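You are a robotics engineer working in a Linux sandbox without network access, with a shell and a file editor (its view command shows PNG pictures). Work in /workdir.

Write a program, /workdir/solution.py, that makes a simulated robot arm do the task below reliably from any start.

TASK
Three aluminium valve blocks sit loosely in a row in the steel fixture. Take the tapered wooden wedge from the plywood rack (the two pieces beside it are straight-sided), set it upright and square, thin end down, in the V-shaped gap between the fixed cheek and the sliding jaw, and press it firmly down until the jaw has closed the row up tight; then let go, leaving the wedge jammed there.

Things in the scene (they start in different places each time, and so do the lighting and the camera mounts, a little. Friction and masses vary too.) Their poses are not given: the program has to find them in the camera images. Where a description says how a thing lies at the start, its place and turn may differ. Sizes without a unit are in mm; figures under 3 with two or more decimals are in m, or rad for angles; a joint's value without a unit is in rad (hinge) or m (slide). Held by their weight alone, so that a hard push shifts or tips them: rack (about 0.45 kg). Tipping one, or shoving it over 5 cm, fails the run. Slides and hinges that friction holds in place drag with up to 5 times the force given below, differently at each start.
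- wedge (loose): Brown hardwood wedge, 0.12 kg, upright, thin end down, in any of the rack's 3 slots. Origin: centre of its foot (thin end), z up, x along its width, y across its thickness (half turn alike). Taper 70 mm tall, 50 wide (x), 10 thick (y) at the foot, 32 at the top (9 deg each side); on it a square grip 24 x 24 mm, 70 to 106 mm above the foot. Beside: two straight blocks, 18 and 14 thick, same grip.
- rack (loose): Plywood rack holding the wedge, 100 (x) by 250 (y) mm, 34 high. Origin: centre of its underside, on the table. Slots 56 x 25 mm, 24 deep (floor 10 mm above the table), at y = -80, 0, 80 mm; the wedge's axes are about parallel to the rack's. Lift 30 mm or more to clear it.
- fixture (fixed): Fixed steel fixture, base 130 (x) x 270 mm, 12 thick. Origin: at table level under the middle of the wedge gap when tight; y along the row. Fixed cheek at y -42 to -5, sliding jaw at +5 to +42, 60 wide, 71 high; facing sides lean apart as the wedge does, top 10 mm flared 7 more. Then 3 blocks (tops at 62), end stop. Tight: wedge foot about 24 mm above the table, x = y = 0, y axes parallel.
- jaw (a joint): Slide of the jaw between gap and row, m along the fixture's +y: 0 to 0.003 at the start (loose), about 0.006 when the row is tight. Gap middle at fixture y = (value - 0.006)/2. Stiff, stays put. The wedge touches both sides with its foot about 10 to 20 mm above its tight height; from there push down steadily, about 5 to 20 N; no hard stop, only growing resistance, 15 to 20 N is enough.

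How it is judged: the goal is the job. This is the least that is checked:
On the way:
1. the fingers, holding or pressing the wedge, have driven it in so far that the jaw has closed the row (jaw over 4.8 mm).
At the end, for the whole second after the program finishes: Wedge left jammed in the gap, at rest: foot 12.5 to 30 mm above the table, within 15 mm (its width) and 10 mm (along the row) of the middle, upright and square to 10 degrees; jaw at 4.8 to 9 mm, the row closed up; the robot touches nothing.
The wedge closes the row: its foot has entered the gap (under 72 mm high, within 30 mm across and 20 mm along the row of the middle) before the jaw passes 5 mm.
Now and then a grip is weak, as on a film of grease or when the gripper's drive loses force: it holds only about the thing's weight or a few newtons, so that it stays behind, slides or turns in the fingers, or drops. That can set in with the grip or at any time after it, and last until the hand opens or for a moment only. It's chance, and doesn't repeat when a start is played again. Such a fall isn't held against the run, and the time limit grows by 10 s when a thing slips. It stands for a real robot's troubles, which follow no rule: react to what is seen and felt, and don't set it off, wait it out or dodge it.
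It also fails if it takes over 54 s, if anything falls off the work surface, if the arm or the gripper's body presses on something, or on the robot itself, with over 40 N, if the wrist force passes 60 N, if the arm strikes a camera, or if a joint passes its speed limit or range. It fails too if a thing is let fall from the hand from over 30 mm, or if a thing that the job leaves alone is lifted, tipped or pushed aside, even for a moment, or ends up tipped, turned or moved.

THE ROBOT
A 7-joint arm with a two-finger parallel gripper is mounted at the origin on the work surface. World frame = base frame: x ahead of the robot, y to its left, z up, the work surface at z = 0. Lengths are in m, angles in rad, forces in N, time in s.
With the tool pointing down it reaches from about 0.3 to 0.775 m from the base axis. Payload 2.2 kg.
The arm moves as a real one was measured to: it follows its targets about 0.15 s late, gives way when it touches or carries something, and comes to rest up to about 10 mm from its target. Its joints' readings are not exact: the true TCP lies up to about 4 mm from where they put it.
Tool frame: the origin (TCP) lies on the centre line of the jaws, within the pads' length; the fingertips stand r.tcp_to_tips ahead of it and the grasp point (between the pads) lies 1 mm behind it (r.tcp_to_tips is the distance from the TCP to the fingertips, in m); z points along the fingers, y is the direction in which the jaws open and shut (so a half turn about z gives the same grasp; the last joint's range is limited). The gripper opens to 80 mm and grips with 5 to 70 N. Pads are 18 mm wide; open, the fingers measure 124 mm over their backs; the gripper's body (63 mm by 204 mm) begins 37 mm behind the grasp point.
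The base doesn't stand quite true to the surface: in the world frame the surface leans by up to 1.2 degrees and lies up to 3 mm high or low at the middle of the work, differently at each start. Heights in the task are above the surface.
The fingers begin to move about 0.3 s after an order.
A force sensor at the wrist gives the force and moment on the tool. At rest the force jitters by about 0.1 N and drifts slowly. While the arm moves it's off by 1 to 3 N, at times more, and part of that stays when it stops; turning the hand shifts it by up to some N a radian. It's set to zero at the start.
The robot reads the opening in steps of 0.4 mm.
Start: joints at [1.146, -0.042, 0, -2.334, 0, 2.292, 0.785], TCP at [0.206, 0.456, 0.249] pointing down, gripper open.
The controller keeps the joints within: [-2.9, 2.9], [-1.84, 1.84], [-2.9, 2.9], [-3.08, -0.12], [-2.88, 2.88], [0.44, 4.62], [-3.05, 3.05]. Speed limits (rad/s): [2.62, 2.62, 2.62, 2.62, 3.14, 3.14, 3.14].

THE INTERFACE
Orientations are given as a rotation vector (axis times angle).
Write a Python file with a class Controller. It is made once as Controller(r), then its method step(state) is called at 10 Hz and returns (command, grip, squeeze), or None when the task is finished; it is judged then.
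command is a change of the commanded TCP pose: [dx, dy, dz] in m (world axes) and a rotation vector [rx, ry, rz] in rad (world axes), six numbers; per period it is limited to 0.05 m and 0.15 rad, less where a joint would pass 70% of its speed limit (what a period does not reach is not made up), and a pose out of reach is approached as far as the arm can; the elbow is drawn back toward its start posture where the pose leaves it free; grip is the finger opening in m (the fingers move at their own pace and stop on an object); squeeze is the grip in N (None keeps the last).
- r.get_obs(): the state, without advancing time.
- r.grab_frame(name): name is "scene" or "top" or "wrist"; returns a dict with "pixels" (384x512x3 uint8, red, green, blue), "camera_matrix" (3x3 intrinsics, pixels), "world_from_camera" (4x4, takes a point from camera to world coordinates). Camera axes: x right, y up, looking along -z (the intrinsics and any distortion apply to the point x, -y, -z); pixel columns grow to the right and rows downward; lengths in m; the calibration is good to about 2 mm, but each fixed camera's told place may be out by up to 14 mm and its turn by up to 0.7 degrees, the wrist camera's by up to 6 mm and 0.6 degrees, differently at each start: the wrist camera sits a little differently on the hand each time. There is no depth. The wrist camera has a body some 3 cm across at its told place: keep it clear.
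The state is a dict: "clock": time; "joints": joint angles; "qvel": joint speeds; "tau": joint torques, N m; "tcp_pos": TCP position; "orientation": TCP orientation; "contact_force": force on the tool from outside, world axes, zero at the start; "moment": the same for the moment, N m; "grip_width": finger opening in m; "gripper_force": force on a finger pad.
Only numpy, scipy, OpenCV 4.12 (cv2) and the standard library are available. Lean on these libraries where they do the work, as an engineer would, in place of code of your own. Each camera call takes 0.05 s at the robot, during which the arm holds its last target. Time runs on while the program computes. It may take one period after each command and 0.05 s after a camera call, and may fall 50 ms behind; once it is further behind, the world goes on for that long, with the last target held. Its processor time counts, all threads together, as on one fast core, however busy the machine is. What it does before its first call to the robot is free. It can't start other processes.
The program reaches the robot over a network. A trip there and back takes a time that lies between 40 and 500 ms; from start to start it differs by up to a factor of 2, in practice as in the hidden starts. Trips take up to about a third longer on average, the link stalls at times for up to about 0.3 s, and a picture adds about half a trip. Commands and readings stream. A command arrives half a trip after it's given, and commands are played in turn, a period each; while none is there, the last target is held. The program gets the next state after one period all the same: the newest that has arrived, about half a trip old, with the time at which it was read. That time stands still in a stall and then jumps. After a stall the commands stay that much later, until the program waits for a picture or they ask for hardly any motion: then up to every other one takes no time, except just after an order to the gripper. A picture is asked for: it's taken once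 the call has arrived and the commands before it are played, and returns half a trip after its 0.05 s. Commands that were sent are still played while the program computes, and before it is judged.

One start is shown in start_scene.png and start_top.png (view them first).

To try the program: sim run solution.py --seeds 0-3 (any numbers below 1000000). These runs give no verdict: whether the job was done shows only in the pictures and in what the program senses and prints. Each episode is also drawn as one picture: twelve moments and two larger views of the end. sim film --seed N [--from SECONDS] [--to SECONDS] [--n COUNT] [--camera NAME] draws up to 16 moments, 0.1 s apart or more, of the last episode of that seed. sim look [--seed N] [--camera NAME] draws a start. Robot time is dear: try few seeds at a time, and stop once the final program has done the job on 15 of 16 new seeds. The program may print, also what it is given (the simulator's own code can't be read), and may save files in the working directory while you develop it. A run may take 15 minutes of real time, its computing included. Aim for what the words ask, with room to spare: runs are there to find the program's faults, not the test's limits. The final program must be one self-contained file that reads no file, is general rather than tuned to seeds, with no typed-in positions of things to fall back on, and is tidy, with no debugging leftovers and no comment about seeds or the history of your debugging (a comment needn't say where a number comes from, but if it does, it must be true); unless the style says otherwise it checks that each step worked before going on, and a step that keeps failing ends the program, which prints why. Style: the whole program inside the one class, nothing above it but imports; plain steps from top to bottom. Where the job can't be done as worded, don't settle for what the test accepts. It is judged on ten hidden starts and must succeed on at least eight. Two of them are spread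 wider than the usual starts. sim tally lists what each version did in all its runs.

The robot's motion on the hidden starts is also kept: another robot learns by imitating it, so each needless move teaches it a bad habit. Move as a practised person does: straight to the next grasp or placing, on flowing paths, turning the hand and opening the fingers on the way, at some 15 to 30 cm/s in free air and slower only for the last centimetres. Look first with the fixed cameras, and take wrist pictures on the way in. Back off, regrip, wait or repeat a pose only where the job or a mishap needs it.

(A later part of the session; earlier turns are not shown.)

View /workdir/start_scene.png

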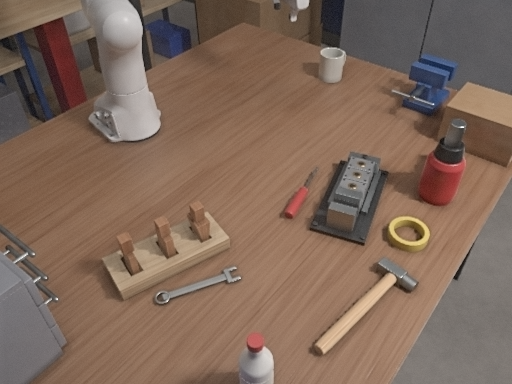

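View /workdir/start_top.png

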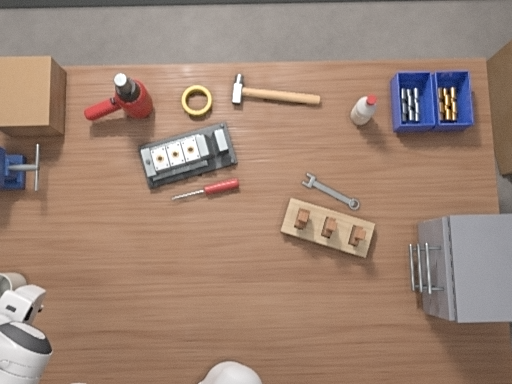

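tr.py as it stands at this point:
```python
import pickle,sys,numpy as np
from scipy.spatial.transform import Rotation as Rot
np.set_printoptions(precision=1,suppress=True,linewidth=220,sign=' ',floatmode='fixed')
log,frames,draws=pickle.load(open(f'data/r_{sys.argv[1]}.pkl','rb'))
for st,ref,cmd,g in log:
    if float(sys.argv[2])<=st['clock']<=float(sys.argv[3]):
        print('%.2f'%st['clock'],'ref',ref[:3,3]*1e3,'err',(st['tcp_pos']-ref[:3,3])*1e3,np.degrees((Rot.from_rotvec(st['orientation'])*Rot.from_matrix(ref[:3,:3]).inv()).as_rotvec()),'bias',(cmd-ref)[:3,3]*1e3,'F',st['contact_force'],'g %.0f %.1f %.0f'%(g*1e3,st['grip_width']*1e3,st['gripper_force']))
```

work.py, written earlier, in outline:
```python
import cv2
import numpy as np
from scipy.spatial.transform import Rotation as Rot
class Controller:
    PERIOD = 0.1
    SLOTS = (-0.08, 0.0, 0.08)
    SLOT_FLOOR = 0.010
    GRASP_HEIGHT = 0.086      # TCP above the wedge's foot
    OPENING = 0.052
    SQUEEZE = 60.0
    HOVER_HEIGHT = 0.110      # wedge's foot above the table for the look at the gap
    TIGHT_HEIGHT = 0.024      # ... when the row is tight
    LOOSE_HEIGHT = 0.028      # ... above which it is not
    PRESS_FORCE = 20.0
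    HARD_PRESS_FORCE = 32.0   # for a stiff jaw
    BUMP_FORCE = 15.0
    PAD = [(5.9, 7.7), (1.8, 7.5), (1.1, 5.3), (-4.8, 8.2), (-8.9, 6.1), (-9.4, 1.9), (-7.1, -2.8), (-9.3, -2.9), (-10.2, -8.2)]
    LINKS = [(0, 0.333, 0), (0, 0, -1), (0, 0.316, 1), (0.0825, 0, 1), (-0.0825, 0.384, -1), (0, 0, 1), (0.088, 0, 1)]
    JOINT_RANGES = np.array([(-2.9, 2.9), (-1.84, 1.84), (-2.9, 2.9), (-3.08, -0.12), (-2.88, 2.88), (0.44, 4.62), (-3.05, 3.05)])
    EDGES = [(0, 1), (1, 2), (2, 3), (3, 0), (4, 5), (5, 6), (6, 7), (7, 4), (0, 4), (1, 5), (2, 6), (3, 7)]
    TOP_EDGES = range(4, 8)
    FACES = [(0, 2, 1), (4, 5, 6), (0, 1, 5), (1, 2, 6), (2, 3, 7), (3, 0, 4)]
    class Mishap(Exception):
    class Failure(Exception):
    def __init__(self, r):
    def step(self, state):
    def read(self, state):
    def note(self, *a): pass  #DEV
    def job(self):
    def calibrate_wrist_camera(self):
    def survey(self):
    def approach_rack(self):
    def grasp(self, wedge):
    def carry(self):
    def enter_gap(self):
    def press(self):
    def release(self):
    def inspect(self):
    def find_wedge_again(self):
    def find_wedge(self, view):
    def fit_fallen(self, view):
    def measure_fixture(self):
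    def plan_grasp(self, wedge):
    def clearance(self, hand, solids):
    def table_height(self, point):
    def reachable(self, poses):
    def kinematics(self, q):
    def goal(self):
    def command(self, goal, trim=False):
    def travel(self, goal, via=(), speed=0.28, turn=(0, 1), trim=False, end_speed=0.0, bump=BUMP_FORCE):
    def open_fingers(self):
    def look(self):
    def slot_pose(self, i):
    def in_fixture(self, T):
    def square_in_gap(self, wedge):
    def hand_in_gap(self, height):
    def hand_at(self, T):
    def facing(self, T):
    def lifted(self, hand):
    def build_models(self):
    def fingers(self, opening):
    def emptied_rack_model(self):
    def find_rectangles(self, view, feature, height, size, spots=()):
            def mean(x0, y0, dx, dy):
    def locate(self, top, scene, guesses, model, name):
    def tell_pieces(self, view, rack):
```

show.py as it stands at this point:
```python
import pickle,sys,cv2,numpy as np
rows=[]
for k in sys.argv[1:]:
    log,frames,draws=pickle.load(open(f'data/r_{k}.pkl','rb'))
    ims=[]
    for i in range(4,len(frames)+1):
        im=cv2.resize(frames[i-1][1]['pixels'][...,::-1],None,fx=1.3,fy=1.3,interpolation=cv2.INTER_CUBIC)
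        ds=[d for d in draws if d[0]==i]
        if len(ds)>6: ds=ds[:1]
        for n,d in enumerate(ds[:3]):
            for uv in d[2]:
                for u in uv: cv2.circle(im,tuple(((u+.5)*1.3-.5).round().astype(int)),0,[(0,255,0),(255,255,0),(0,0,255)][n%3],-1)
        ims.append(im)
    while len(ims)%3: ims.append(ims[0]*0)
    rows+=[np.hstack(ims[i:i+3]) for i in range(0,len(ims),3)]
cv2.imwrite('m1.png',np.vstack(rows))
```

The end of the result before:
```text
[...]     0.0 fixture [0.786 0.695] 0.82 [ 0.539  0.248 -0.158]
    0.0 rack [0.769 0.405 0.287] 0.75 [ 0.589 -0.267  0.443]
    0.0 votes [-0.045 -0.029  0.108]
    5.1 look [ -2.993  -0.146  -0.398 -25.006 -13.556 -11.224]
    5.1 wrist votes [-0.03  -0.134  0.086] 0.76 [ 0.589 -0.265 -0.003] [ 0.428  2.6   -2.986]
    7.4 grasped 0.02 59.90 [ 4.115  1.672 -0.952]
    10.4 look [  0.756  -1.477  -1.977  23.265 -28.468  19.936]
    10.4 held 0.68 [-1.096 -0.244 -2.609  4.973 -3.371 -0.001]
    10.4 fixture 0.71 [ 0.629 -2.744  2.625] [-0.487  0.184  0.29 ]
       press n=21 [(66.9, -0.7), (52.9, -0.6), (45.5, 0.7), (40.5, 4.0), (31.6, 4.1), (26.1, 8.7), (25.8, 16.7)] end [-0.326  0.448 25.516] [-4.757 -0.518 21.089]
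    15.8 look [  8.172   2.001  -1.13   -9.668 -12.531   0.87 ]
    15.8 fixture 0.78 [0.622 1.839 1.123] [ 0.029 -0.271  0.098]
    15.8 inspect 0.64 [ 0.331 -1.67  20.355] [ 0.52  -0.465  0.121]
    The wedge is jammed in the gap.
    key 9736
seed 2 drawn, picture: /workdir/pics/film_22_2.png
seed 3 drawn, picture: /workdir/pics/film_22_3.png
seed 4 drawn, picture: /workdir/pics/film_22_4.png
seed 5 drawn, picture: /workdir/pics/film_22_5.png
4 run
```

```bash
cd /workdir; sed -i 's/cv2.circle(im,tuple(((u+.5)\*1.3-.5).round().astype(int)),0,/cv2.circle(im,tuple(((u+.5)*1.3-.5).round().astype(int)),1,/' show.py; python3 show.py 6534 6076 9736; python3 tr.py 6534 5 9.3;python3 tr.py 6534 11.5 16
```

View /workdir/m1.png

```text
5.03 ref [ 515.3 -223.5  189.5] err [-24.5  35.3   8.8] [-1.1 -0.9  0.8] bias [ 0.3  0.1  0.3] F [-1.9 -0.7 -1.5] g 52 52.2 0
5.79 ref [ 515.1 -224.2  185.8] err [-1.6  1.7  3.4] [-1.2 -0.5 -0.5] bias [ 0.6  0.2  0.5] F [-1.0 -0.2 -0.2] g 52 52.2 0
5.88 ref [ 514.7 -225.7  177.4] err [-1.2  3.3 11.8] [-1.3 -0.6 -0.6] bias [ 0.8  0.3  0.7] F [-0.7 -0.5  0.0] g 52 52.2 0
5.96 ref [ 514.1 -228.0  164.8] err [-0.5  5.7 24.4] [-1.6 -0.6 -0.9] bias [ 1.1  0.0  0.8] F [-1.0 -0.2  0.0] g 52 52.2 0
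6.07 ref [ 513.5 -230.0  150.3] err [  0.1   7.7  38.9] [-1.9 -0.7 -1.2] bias [ 1.2 -0.3  0.7] F [-0.9 -0.2  0.2] g 52 52.2 0
6.18 ref [ 513.2 -231.0  135.6] err [  0.3   8.9  53.5] [-1.9 -0.7 -1.2] bias [ 1.5 -0.4  0.6] F [-1.1  0.0  0.1] g 52 52.2 0
6.28 ref [ 513.1 -231.3  121.0] err [  0.2   9.4  68.0] [-1.7 -0.5 -1.2] bias [ 1.9 -0.8  0.6] F [-0.8 -0.3  0.1] g 52 52.2 0
6.35 ref [ 513.0 -231.1  108.2] err [-0.3  9.0 79.9] [-1.6 -0.4 -1.1] bias [ 2.4 -1.0  0.7] F [-0.8  1.0  0.8] g 52 52.2 0
6.47 ref [ 513.0 -231.0   99.6] err [-2.8  7.8 81.2] [-1.0  0.1 -0.9] bias [ 3.6 -1.4  0.8] F [ 0.0  0.7  1.8] g 52 52.2 0
6.59 ref [ 513.0 -230.9   95.8] err [-6.8  6.5 71.0] [-0.2  1.2 -0.6] bias [ 5.6 -2.2  0.7] F [-1.1 -0.9 -0.0] g 52 52.2 0
6.65 ref [ 513.0 -230.9   95.3] err [-8.0  5.5 63.0] [ 0.2  1.6 -0.4] bias [ 7.3 -2.6  0.7] F [-1.6 -1.4 -1.5] g 52 52.2 0
6.78 ref [ 513.0 -230.9   95.3] err [-8.4  3.5 42.1] [ 0.6  2.0 -0.2] bias [ 8.4 -3.2  0.7] F [-0.1 -0.1 -0.8] g 52 52.2 0
6.85 ref [ 513.0 -230.9   95.3] err [-8.0  3.2 31.7] [ 0.7  2.1 -0.0] bias [ 9.2 -3.6  0.7] F [-0.1 -0.5  0.5] g 52 52.2 0
6.99 ref [ 513.0 -230.9   95.3] err [-6.3  3.2 13.1] [ 0.8  2.1  0.1] bias [ 9.5 -4.0  0.7] F [-0.7 -1.1 -0.4] g 52 52.2 0
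7.09 ref [ 513.0 -230.9   95.3] err [-4.2  2.6  4.9] [ 0.7  1.9  0.2] bias [ 9.6 -4.3  0.7] F [-0.9 -0.1 -0.7] g 52 52.2 0
7.18 ref [ 513.0 -230.9   95.3] err [-1.6  1.6  1.7] [ 0.6  1.5  0.2] bias [ 9.3 -4.3  0.7] F [-0.7 -0.3 -0.3] g 0 52.2 0
7.24 ref [ 513.0 -230.9   95.3] err [-0.1  1.1  1.4] [ 0.6  1.3  0.2] bias [ 9.1 -4.3  0.7] F [-0.6 -0.7  0.1] g 0 52.2 0
7.38 ref [ 513.0 -230.9   95.3] err [ 2.5  0.3  2.4] [ 0.6  0.7  0.1] bias [ 8.2 -4.2 -0.0] F [-1.0 -0.1  0.3] g 0 52.2 0
7.48 ref [ 513.0 -230.9   95.3] err [ 3.6 -0.2  2.6] [ 0.6  0.3  0.0] bias [ 7.4 -4.1 -0.7] F [-0.8 -0.2 -0.1] g 0 52.2 0
7.58 ref [ 513.0 -230.9   95.3] err [ 4.4 -0.5  2.7] [ 0.6  0.0 -0.0] bias [ 6.6 -4.0 -1.1] F [-0.6 -0.3  0.2] g 0 52.2 0
7.66 ref [ 513.0 -230.9   95.3] err [ 5.0 -0.8  2.7] [ 0.7 -0.2 -0.1] bias [ 5.8 -3.8 -1.5] F [-0.5 -0.2  0.1] g 0 52.2 0
7.78 ref [ 513.0 -230.9   95.3] err [ 5.8 -1.0  2.8] [ 0.7 -0.4 -0.1] bias [ 4.9 -3.6 -1.7] F [-1.4 -0.3 -0.2] g 0 52.2 0
7.88 ref [ 513.0 -230.9   95.3] err [ 6.1 -0.9  2.7] [ 0.8 -0.6 -0.2] bias [ 3.9 -3.5 -2.0] F [-1.0 -0.7  0.1] g 0 49.1 0
7.98 ref [ 513.0 -230.9   95.3] err [ 5.8 -0.7  2.1] [ 0.9 -0.6 -0.2] bias [ 3.1 -3.5 -2.3] F [-1.0 -0.1  0.2] g 0 40.4 0
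8.04 ref [ 513.0 -230.9   95.3] err [ 5.4 -0.5  1.6] [ 1.0 -0.7 -0.2] bias [ 3.1 -3.5 -2.3] F [-0.9  0.1  0.1] g 0 34.8 0
8.17 ref [ 513.0 -230.9   95.9] err [ 4.6 -0.4  0.1] [ 0.9 -0.7 -0.1] bias [ 3.1 -3.5 -2.3] F [-1.2  0.4  2.8] g 0 23.8 59
8.27 ref [ 513.0 -230.9  100.4] err [ 4.8 -0.5 -4.5] [ 0.9 -0.7  0.0] bias [ 3.1 -3.5 -2.3] F [-1.9  0.8  4.7] g 0 23.8 59
8.38 ref [ 513.0 -230.9  111.2] err [  4.9  -0.5 -15.4] [ 0.8 -0.7  0.3] bias [ 3.1 -3.5 -2.3] F [-1.9  0.6  6.4] g 0 23.8 59
8.47 ref [ 513.0 -230.9  129.1] err [  4.9  -0.5 -33.2] [ 0.7 -0.6  0.5] bias [ 3.1 -3.5 -2.3] F [-0.9  0.8  6.5] g 0 23.8 59
8.58 ref [ 513.0 -230.5  152.8] err [  5.0  -0.9 -57.0] [ 0.6 -0.6  0.8] bias [ 3.1 -3.5 -2.3] F [-1.1  0.9  6.2] g 0 23.8 59
8.69 ref [ 514.1 -220.7  177.6] err [  4.0 -10.6 -81.7] [ 0.6 -0.6  0.9] bias [ 3.1 -3.5 -2.3] F [-1.3  0.7  5.9] g 0 23.8 59
8.78 ref [ 516.5 -198.0  191.7] err [  1.6 -33.4 -95.7] [ 0.5 -0.6  0.9] bias [ 3.1 -3.5 -2.3] F [-0.7  0.8  2.2] g 0 23.8 59
8.88 ref [ 519.4 -171.2  195.2] err [ -1.3 -60.8 -98.5] [ 0.4 -0.6  0.3] bias [ 3.1 -3.5 -2.3] F [-1.2 -0.2 -2.3] g 0 23.8 59
8.98 ref [ 522.3 -144.1  195.4] err [ -2.7 -90.0 -92.9] [ 0.1 -1.0 -1.3] bias [ 3.1 -3.5 -2.3] F [-3.0  0.2 -3.0] g 0 23.8 59
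9.07 ref [ 525.2 -116.9  195.5] err [  -3.1 -118.1  -79.7] [-0.1 -1.5 -3.5] bias [ 3.1 -3.5 -2.3] F [-2.1 -0.9 -3.6] g 0 23.8 59
9.18 ref [528.1 -89.8 195.7] err [  -3.1 -143.7  -53.3] [-0.0 -2.1 -6.1] bias [ 3.1 -3.5 -2.3] F [ 0.7 -0.9 -4.1] g 0 23.8 59
9.28 ref [531.0 -62.7 195.8] err [  -3.5 -162.3  -27.4] [ 0.4 -2.3 -9.0] bias [ 3.1 -3.5 -2.3] F [-0.3 -3.2 -1.5] g 0 23.8 59
11.53 ref [ 545.1   72.4  154.9] err [-0.8  0.5 39.7] [ 0.7  3.0  0.4] bias [ 6.0 -2.0 -1.5] F [-0.6 -0.3 -1.5] g 0 23.8 59
11.62 ref [ 545.1   72.5  146.8] err [-0.9 -0.1 45.9] [ 0.6  3.2  0.2] bias [ 6.2 -1.6 -1.6] F [-0.0 -0.2 -1.4] g 0 23.8 59
11.72 ref [ 545.1   72.5  140.9] err [-1.0 -1.2 47.0] [ 0.3  3.3  0.1] bias [ 6.4 -1.3 -1.7] F [-0.6  0.3 -0.1] g 0 23.8 59
11.82 ref [ 545.1   72.5  138.2] err [ 0.3 -2.1 41.6] [ 0.1  2.6  0.1] bias [ 6.1 -0.8 -1.8] F [-0.5 -1.3 -0.6] g 0 23.8 59
11.91 ref [ 545.1   72.5  135.4] err [ 0.4 -2.4 35.7] [-0.0  1.9  0.1] bias [ 5.9 -0.5 -1.8] F [-0.3 -0.2 -1.2] g 0 23.8 59
12.03 ref [ 545.1   72.6  132.4] err [-0.3 -1.8 27.6] [-0.2  1.5  0.0] bias [ 5.9 -0.5 -1.8] F [-1.0 -0.3 -2.1] g 0 23.8 59
12.12 ref [ 545.1   72.6  129.4] err [-0.3 -1.3 23.0] [-0.2  1.4 -0.0] bias [ 5.9 -0.5 -1.8] F [-0.2 -0.5 -2.3] g 0 23.8 59
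12.22 ref [ 545.1   72.6  126.4] err [ 0.1 -0.9 19.1] [-0.3  1.4 -0.1] bias [ 5.9 -0.5 -1.8] F [ 0.6 -1.2 -1.4] g 0 23.8 59
12.32 ref [ 545.1   72.6  123.4] err [ 0.8 -0.6 16.1] [-0.3  1.2 -0.1] bias [ 5.9 -0.5 -1.8] F [-0.5 -0.2 -1.6] g 0 23.8 59
12.42 ref [ 545.1   72.6  120.4] err [ 1.4 -0.3 15.3] [-0.3  0.9 -0.1] bias [ 5.9 -0.5 -1.8] F [-0.7  0.1 -1.4] g 0 23.8 59
12.52 ref [ 545.1   72.6  117.4] err [  1.5   0.1  15.7] [-0.3  0.5 -0.1] bias [ 5.9 -0.5 -1.8] F [-0.5 -1.5 -1.5] g 0 23.8 59
12.60 ref [ 545.1   72.6  114.4] err [ 1.1 -0.2 17.0] [-0.3  0.4 -0.1] bias [ 5.9 -0.5 -1.8] F [-1.1 -1.0 -1.6] g 0 23.8 59
12.71 ref [ 545.1   72.7  111.4] err [ 1.4 -0.3 18.8] [-0.3  0.3 -0.1] bias [ 5.9 -0.5 -1.8] F [-1.2 -0.9  2.3] g 0 23.8 59
12.82 ref [ 545.1   72.7  108.4] err [ 1.5 -0.2 20.8] [-0.3  0.2 -0.1] bias [ 5.9 -0.5 -1.8] F [-1.1 -0.2  2.5] g 0 23.8 59
12.92 ref [ 545.1   72.7  105.4] err [ 1.7 -0.0 21.7] [-0.3  0.1 -0.1] bias [ 5.9 -0.5 -1.8] F [-1.4  0.1  2.3] g 0 23.8 59
13.01 ref [ 545.1   72.7  102.4] err [  1.8   0.3  22.0] [-0.3 -0.0 -0.1] bias [ 5.9 -0.5 -1.8] F [-0.5  0.4  2.3] g 0 23.8 59
13.12 ref [ 545.1   72.7   99.4] err [  2.1   0.7  21.6] [-0.3 -0.1 -0.0] bias [ 5.9 -0.5 -1.8] F [-0.3  0.4  2.9] g 0 23.8 59
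13.20 ref [ 545.1   72.7   96.4] err [  2.2   1.0  22.2] [-0.3 -0.2 -0.0] bias [ 5.9 -0.5 -1.8] F [-0.2  0.3  2.9] g 0 23.8 59
13.30 ref [ 544.9   72.8   93.7] err [  2.8   0.6  24.1] [-0.3 -0.3 -0.1] bias [ 5.9 -0.5 -1.8] F [-2.5 -0.1  7.6] g 0 23.8 59
13.38 ref [ 544.7   72.8   91.0] err [  3.1   0.6  26.6] [-0.3 -0.3 -0.0] bias [ 5.9 -0.5 -1.8] F [-2.6 -0.5  9.2] g 0 23.8 59
13.53 ref [ 544.5   72.8   88.6] err [  3.3   0.4  28.5] [-0.4 -0.4 -0.0] bias [ 5.9 -0.5 -1.8] F [-2.6 -0.9 11.2] g 0 23.8 59
13.62 ref [ 544.1   72.8   86.7] err [ 3.9 -0.2 29.4] [-0.4 -0.5 -0.1] bias [ 5.9 -0.5 -1.8] F [-3.7 -1.2 16.0] g 0 23.8 59
13.69 ref [ 543.7   72.5   84.9] err [ 4.5 -0.3 30.6] [-0.4 -0.5 -0.1] bias [ 5.9 -0.5 -1.8] F [-4.3 -2.9 17.9] g 0 23.8 60
13.82 ref [ 544.9   72.4   91.4] err [ 3.4 -0.4 23.7] [-0.3 -0.5 -0.1] bias [ 5.9 -0.5 -1.8] F [-4.8 -2.5 19.9] g 0 23.8 60
13.93 ref [ 546.9   72.1  103.3] err [ 1.5 -0.6 11.2] [-0.2 -0.3 -0.1] bias [ 5.9 -0.5 -1.8] F [-4.2 -2.8 21.8] g 0 23.8 60
14.03 ref [ 548.3   71.9  111.2] err [ 0.3 -0.7  3.1] [-0.0 -0.2 -0.0] bias [ 5.9 -0.5 -1.8] F [-5.5 -2.4 24.2] g 0 23.8 60
14.10 ref [ 548.3   71.9  111.2] err [ 0.3 -0.7  3.0] [-0.1 -0.3 -0.0] bias [ 5.9 -0.5 -1.8] F [-5.5 -2.7 26.3] g 52 23.8 60
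14.18 ref [ 548.3   71.9  111.2] err [ 0.3 -0.7  2.9] [-0.1 -0.3 -0.0] bias [ 5.9 -0.5 -1.8] F [-6.4 -2.7 28.1] g 52 23.8 60
14.30 ref [ 548.3   71.9  111.2] err [ 0.4 -0.8  2.8] [-0.1 -0.4 -0.0] bias [ 5.9 -0.5 -1.8] F [-5.8 -2.2 27.6] g 52 23.8 60
14.43 ref [ 548.3   71.9  111.2] err [ 0.5 -0.7  3.1] [-0.2 -0.4  0.0] bias [ 5.9 -0.5 -1.8] F [-5.8 -2.0 19.5] g 52 23.8 60
14.52 ref [ 548.3   71.9  111.2] err [ 0.7 -0.7  3.3] [-0.2 -0.5  0.0] bias [ 5.9 -0.5 -1.8] F [-5.8 -2.7 13.4] g 52 23.8 60
14.62 ref [ 548.3   71.9  111.2] err [ 0.7 -0.7  3.3] [-0.3 -0.5  0.0] bias [ 5.9 -0.5 -1.8] F [-5.8 -1.9 10.7] g 52 23.8 60
14.70 ref [ 548.3   71.9  111.2] err [ 0.7 -0.7  3.3] [-0.3 -0.5  0.0] bias [ 5.9 -0.5 -1.8] F [-5.6 -1.7 10.7] g 52 23.8 60
14.82 ref [ 548.3   71.9  111.6] err [ 0.8 -0.9  2.7] [-0.4 -0.5  0.0] bias [ 5.9 -0.5 -1.8] F [-1.1 -0.5  0.1] g 52 25.3 0
14.90 ref [ 548.0   72.0  115.2] err [ 0.5 -0.9 -2.3] [-0.4 -0.3  0.0] bias [ 5.9 -0.5 -1.8] F [-0.7 -0.4  0.2] g 52 32.1 0
15.02 ref [ 547.3   72.1  123.8] err [  0.5  -0.5 -12.3] [-0.4 -0.2  0.0] bias [ 5.9 -0.5 -1.8] F [-1.1 -0.3 -0.1] g 52 43.5 0
15.12 ref [ 546.2   72.3  137.8] err [  1.6  -0.6 -26.5] [-0.5 -0.2  0.0] bias [ 5.9 -0.5 -1.8] F [-1.0 -0.1  0.2] g 52 50.7 0
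15.22 ref [ 544.9   72.5  154.3] err [  2.9  -1.0 -42.9] [-0.5 -0.2  0.0] bias [ 5.9 -0.5 -1.8] F [-0.6 -0.3  0.0] g 52 51.8 0
15.32 ref [ 543.8   72.6  168.3] err [  4.1  -1.3 -56.9] [-0.5 -0.2  0.0] bias [ 5.9 -0.5 -1.8] F [-0.7  0.0  0.3] g 52 52.2 0
15.43 ref [ 543.1   72.7  176.9] err [  5.1  -1.4 -65.2] [-0.5 -0.2  0.0] bias [ 5.9 -0.5 -1.8] F [-0.7 -0.1 -0.0] g 52 52.2 0
15.53 ref [ 542.8   72.8  180.5] err [  7.1  -1.0 -67.5] [-0.5 -0.4  0.1] bias [ 5.9 -0.5 -1.8] F [-1.2 -1.1 -0.5] g 52 52.2 0
15.62 ref [ 542.8   72.8  180.9] err [ 10.6  -0.3 -63.5] [-0.4 -1.0  0.1] bias [ 5.9 -0.5 -1.8] F [-0.5 -0.8 -0.3] g 52 52.2 0
15.72 ref [ 542.8   72.8  180.9] err [ 14.1   0.3 -52.6] [-0.4 -1.8  0.1] bias [ 5.9 -0.5 -1.8] F [ 0.4  0.3 -0.2] g 52 52.2 0
15.83 ref [ 542.8   72.8  180.9] err [ 15.2   0.5 -34.6] [-0.4 -2.2  0.1] bias [ 5.9 -0.5 -1.8] F [-0.8  0.1  0.9] g 52 52.2 0
```

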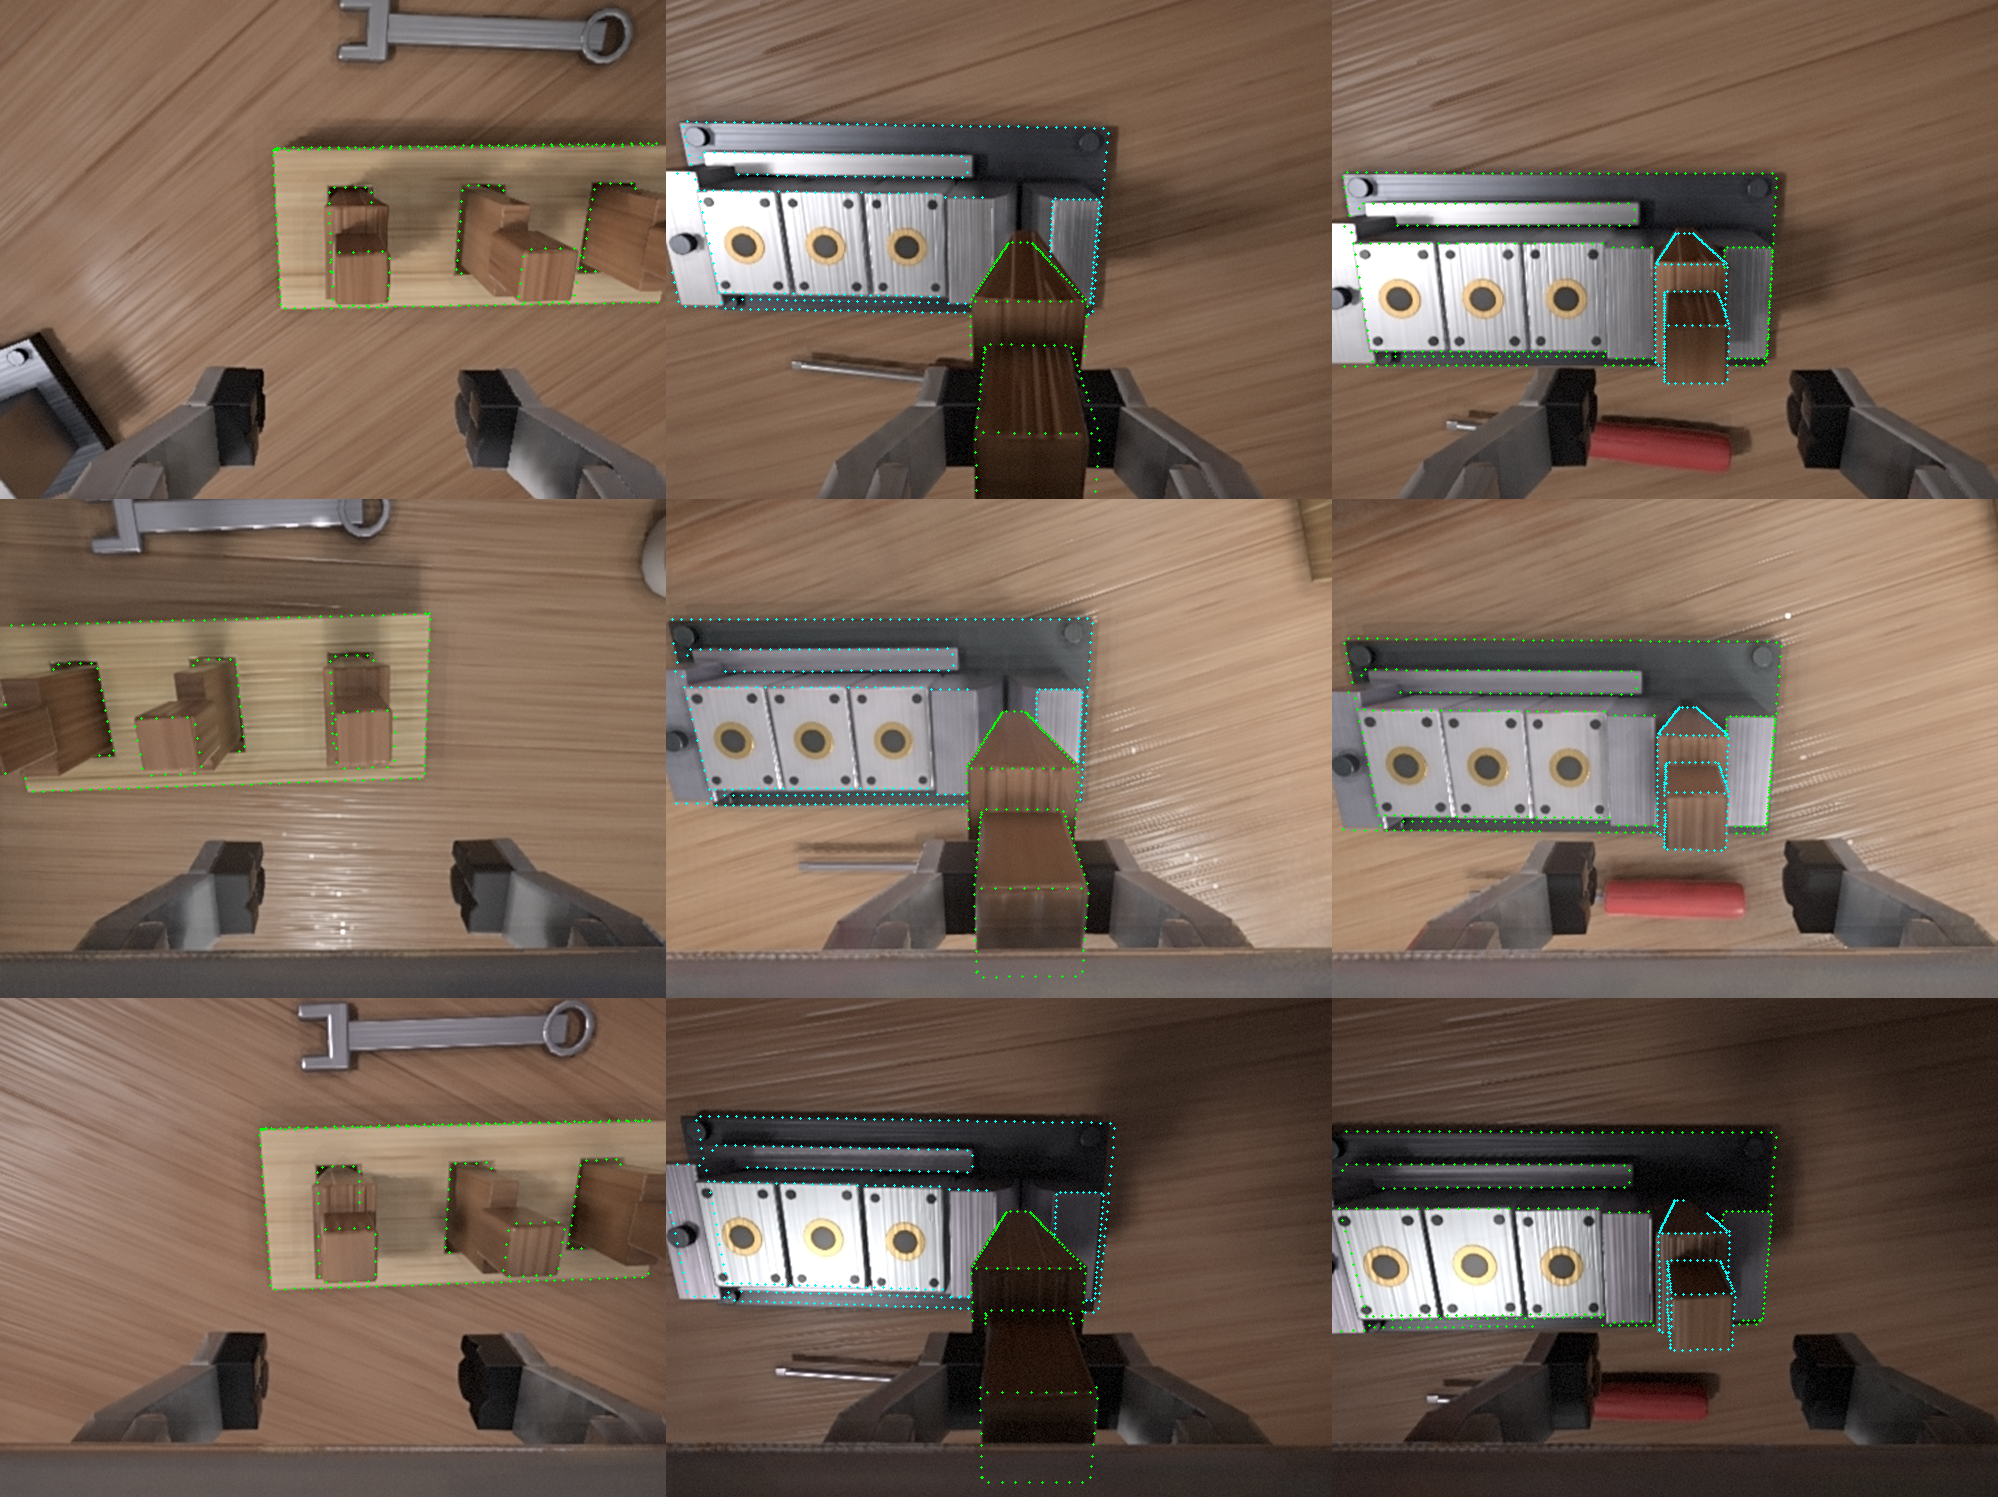

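```bash
cd /workdir; cat > t6.py <<'E'
import pickle,glob
from work import *
np.set_printoptions(precision=2,suppress=True,linewidth=200)
c=Controller(None);S=c.solid
views=[]
for F in sorted(glob.glob('data/v_*')):
    log,fr,(fx,rk)=pickle.load(open(F,'rb'))
    T=c.pose((fx[1],fx[2],0),(0,0,fx[3]))@c.pose((0,-0.077,0))
    for k in (3,4,5):
        v=c.prepare(fr[k][1]);T,q=c.fit_on_table(v,T,c.fixture_model);views.append([v,T])
for key,(x,y,a) in {'6534':(.544,.075,-.29),'5891':(.56,.024,.055),'6076':(.59,.188,-.3),'9736':(.54,.248,-.158),'8828':(.481,.171,-.337),'8724':(.571,.232,.315)}.items():
    log,fr,_=pickle.load(open(f'data/r_{key}.pkl','rb'))
    v=c.prepare(fr[5][1]);T=c.pose((x,y,0),(0,0,a))
    v['blockers']=[c.apply(T,s+(0,0,.024)) for s in c.wedge_model[1]]
    T,q=c.fit_on_table(v,T,c.fixture_model);views.append([v,T])
P=dict(b0=-58,r0=35,r1=48,ry=30,rh=32,s0=173,s1=198,sw=39,sh=62,ci=-18,rw=30)
def model(b0,r0,r1,ry,rh,s0,s1,sw,sh,ci,rw):
    base=S((-65,65),(b0,b0+270),(0,12));cheek=S((-30,30),(-42,-3),(12,71),(-42,ci));jaw=S((-30,30),(3,40),(12,71),(16,40))
    row=S((-rw,rw),(42,s0-1),(12,62));stop=S((-sw,sw),(s0,s1),(12,sh));rails=[S(x,(ry,180),(12,rh)) for x in((-r1,-r0),(r0,r1))]
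    return np.vstack([c.outline([base,stop]+rails,.006,c.TOP_EDGES),c.outline([cheek],.003,c.TOP_EDGES),c.outline([jaw,row],.005,(5,7))]),[base,cheek,jaw,row,stop]+rails
def score(P,refit=False):
    m=model(**P);s=[]
    for w in views:
        e=c.visible(w[0],w[1],m)
        T=c.refine(w[0],w[1],e,(.02,.02,.02,.03,.03,.1),w[1])
        if refit:w[1]=T
        uv,n=c.in_image(w[0],T,e);s.append(c.contrast(w[0],uv[:,None],n).mean())
    return np.mean(s)
for it in range(3):
    for k in P:
        ds=np.array([-4,-2,-1,0,1,2,4] if it==0 else [-1,-.5,0,.5,1])*(2 if k[1]=='h' else 1)
        sc=[score({**P,k:P[k]+d}) for d in ds];P[k]+=float(ds[np.argmax(sc)]);score(P,True)
    print(P,score(P),flush=True)
ims=[]
for v,T in views:
    im=cv2.resize(v['pixels'][50:330,:400,::-1],None,fx=1.6,fy=1.6,interpolation=cv2.INTER_CUBIC)
    for u in c.project(v,c.apply(T,c.visible(v,T,model(**P))[:,:3])): cv2.circle(im,tuple(((u-(0,50)+.5)*1.6-.5).round().astype(int)),1,(0,255,0),-1)
    ims.append(im)
cv2.imwrite('m1.png',np.vstack([np.hstack(ims[i:i+3]) for i in range(0,12,3)]))
E
python3 t6.py
```

View /workdir/m1.png

```text
{'b0': -59.0, 'r0': 35.0, 'r1': 48.0, 'ry': 28.0, 'rh': 24.0, 's0': 174.0, 's1': 198.0, 'sw': 39.0, 'sh': 58.0, 'ci': -18.0, 'rw': 30.0} 0.7615182
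{'b0': -58.0, 'r0': 34.5, 'r1': 48.0, 'ry': 27.0, 'rh': 24.0, 's0': 174.0, 's1': 198.5, 'sw': 39.5, 'sh': 58.0, 'ci': -18.0, 'rw': 30.5} 0.7711281
{'b0': -57.5, 'r0': 34.5, 'r1': 48.0, 'ry': 27.0, 'rh': 24.0, 's0': 174.5, 's1': 199.5, 'sw': 40.5, 'sh': 58.0, 'ci': -18.0, 'rw': 30.5} 0.7718136
```

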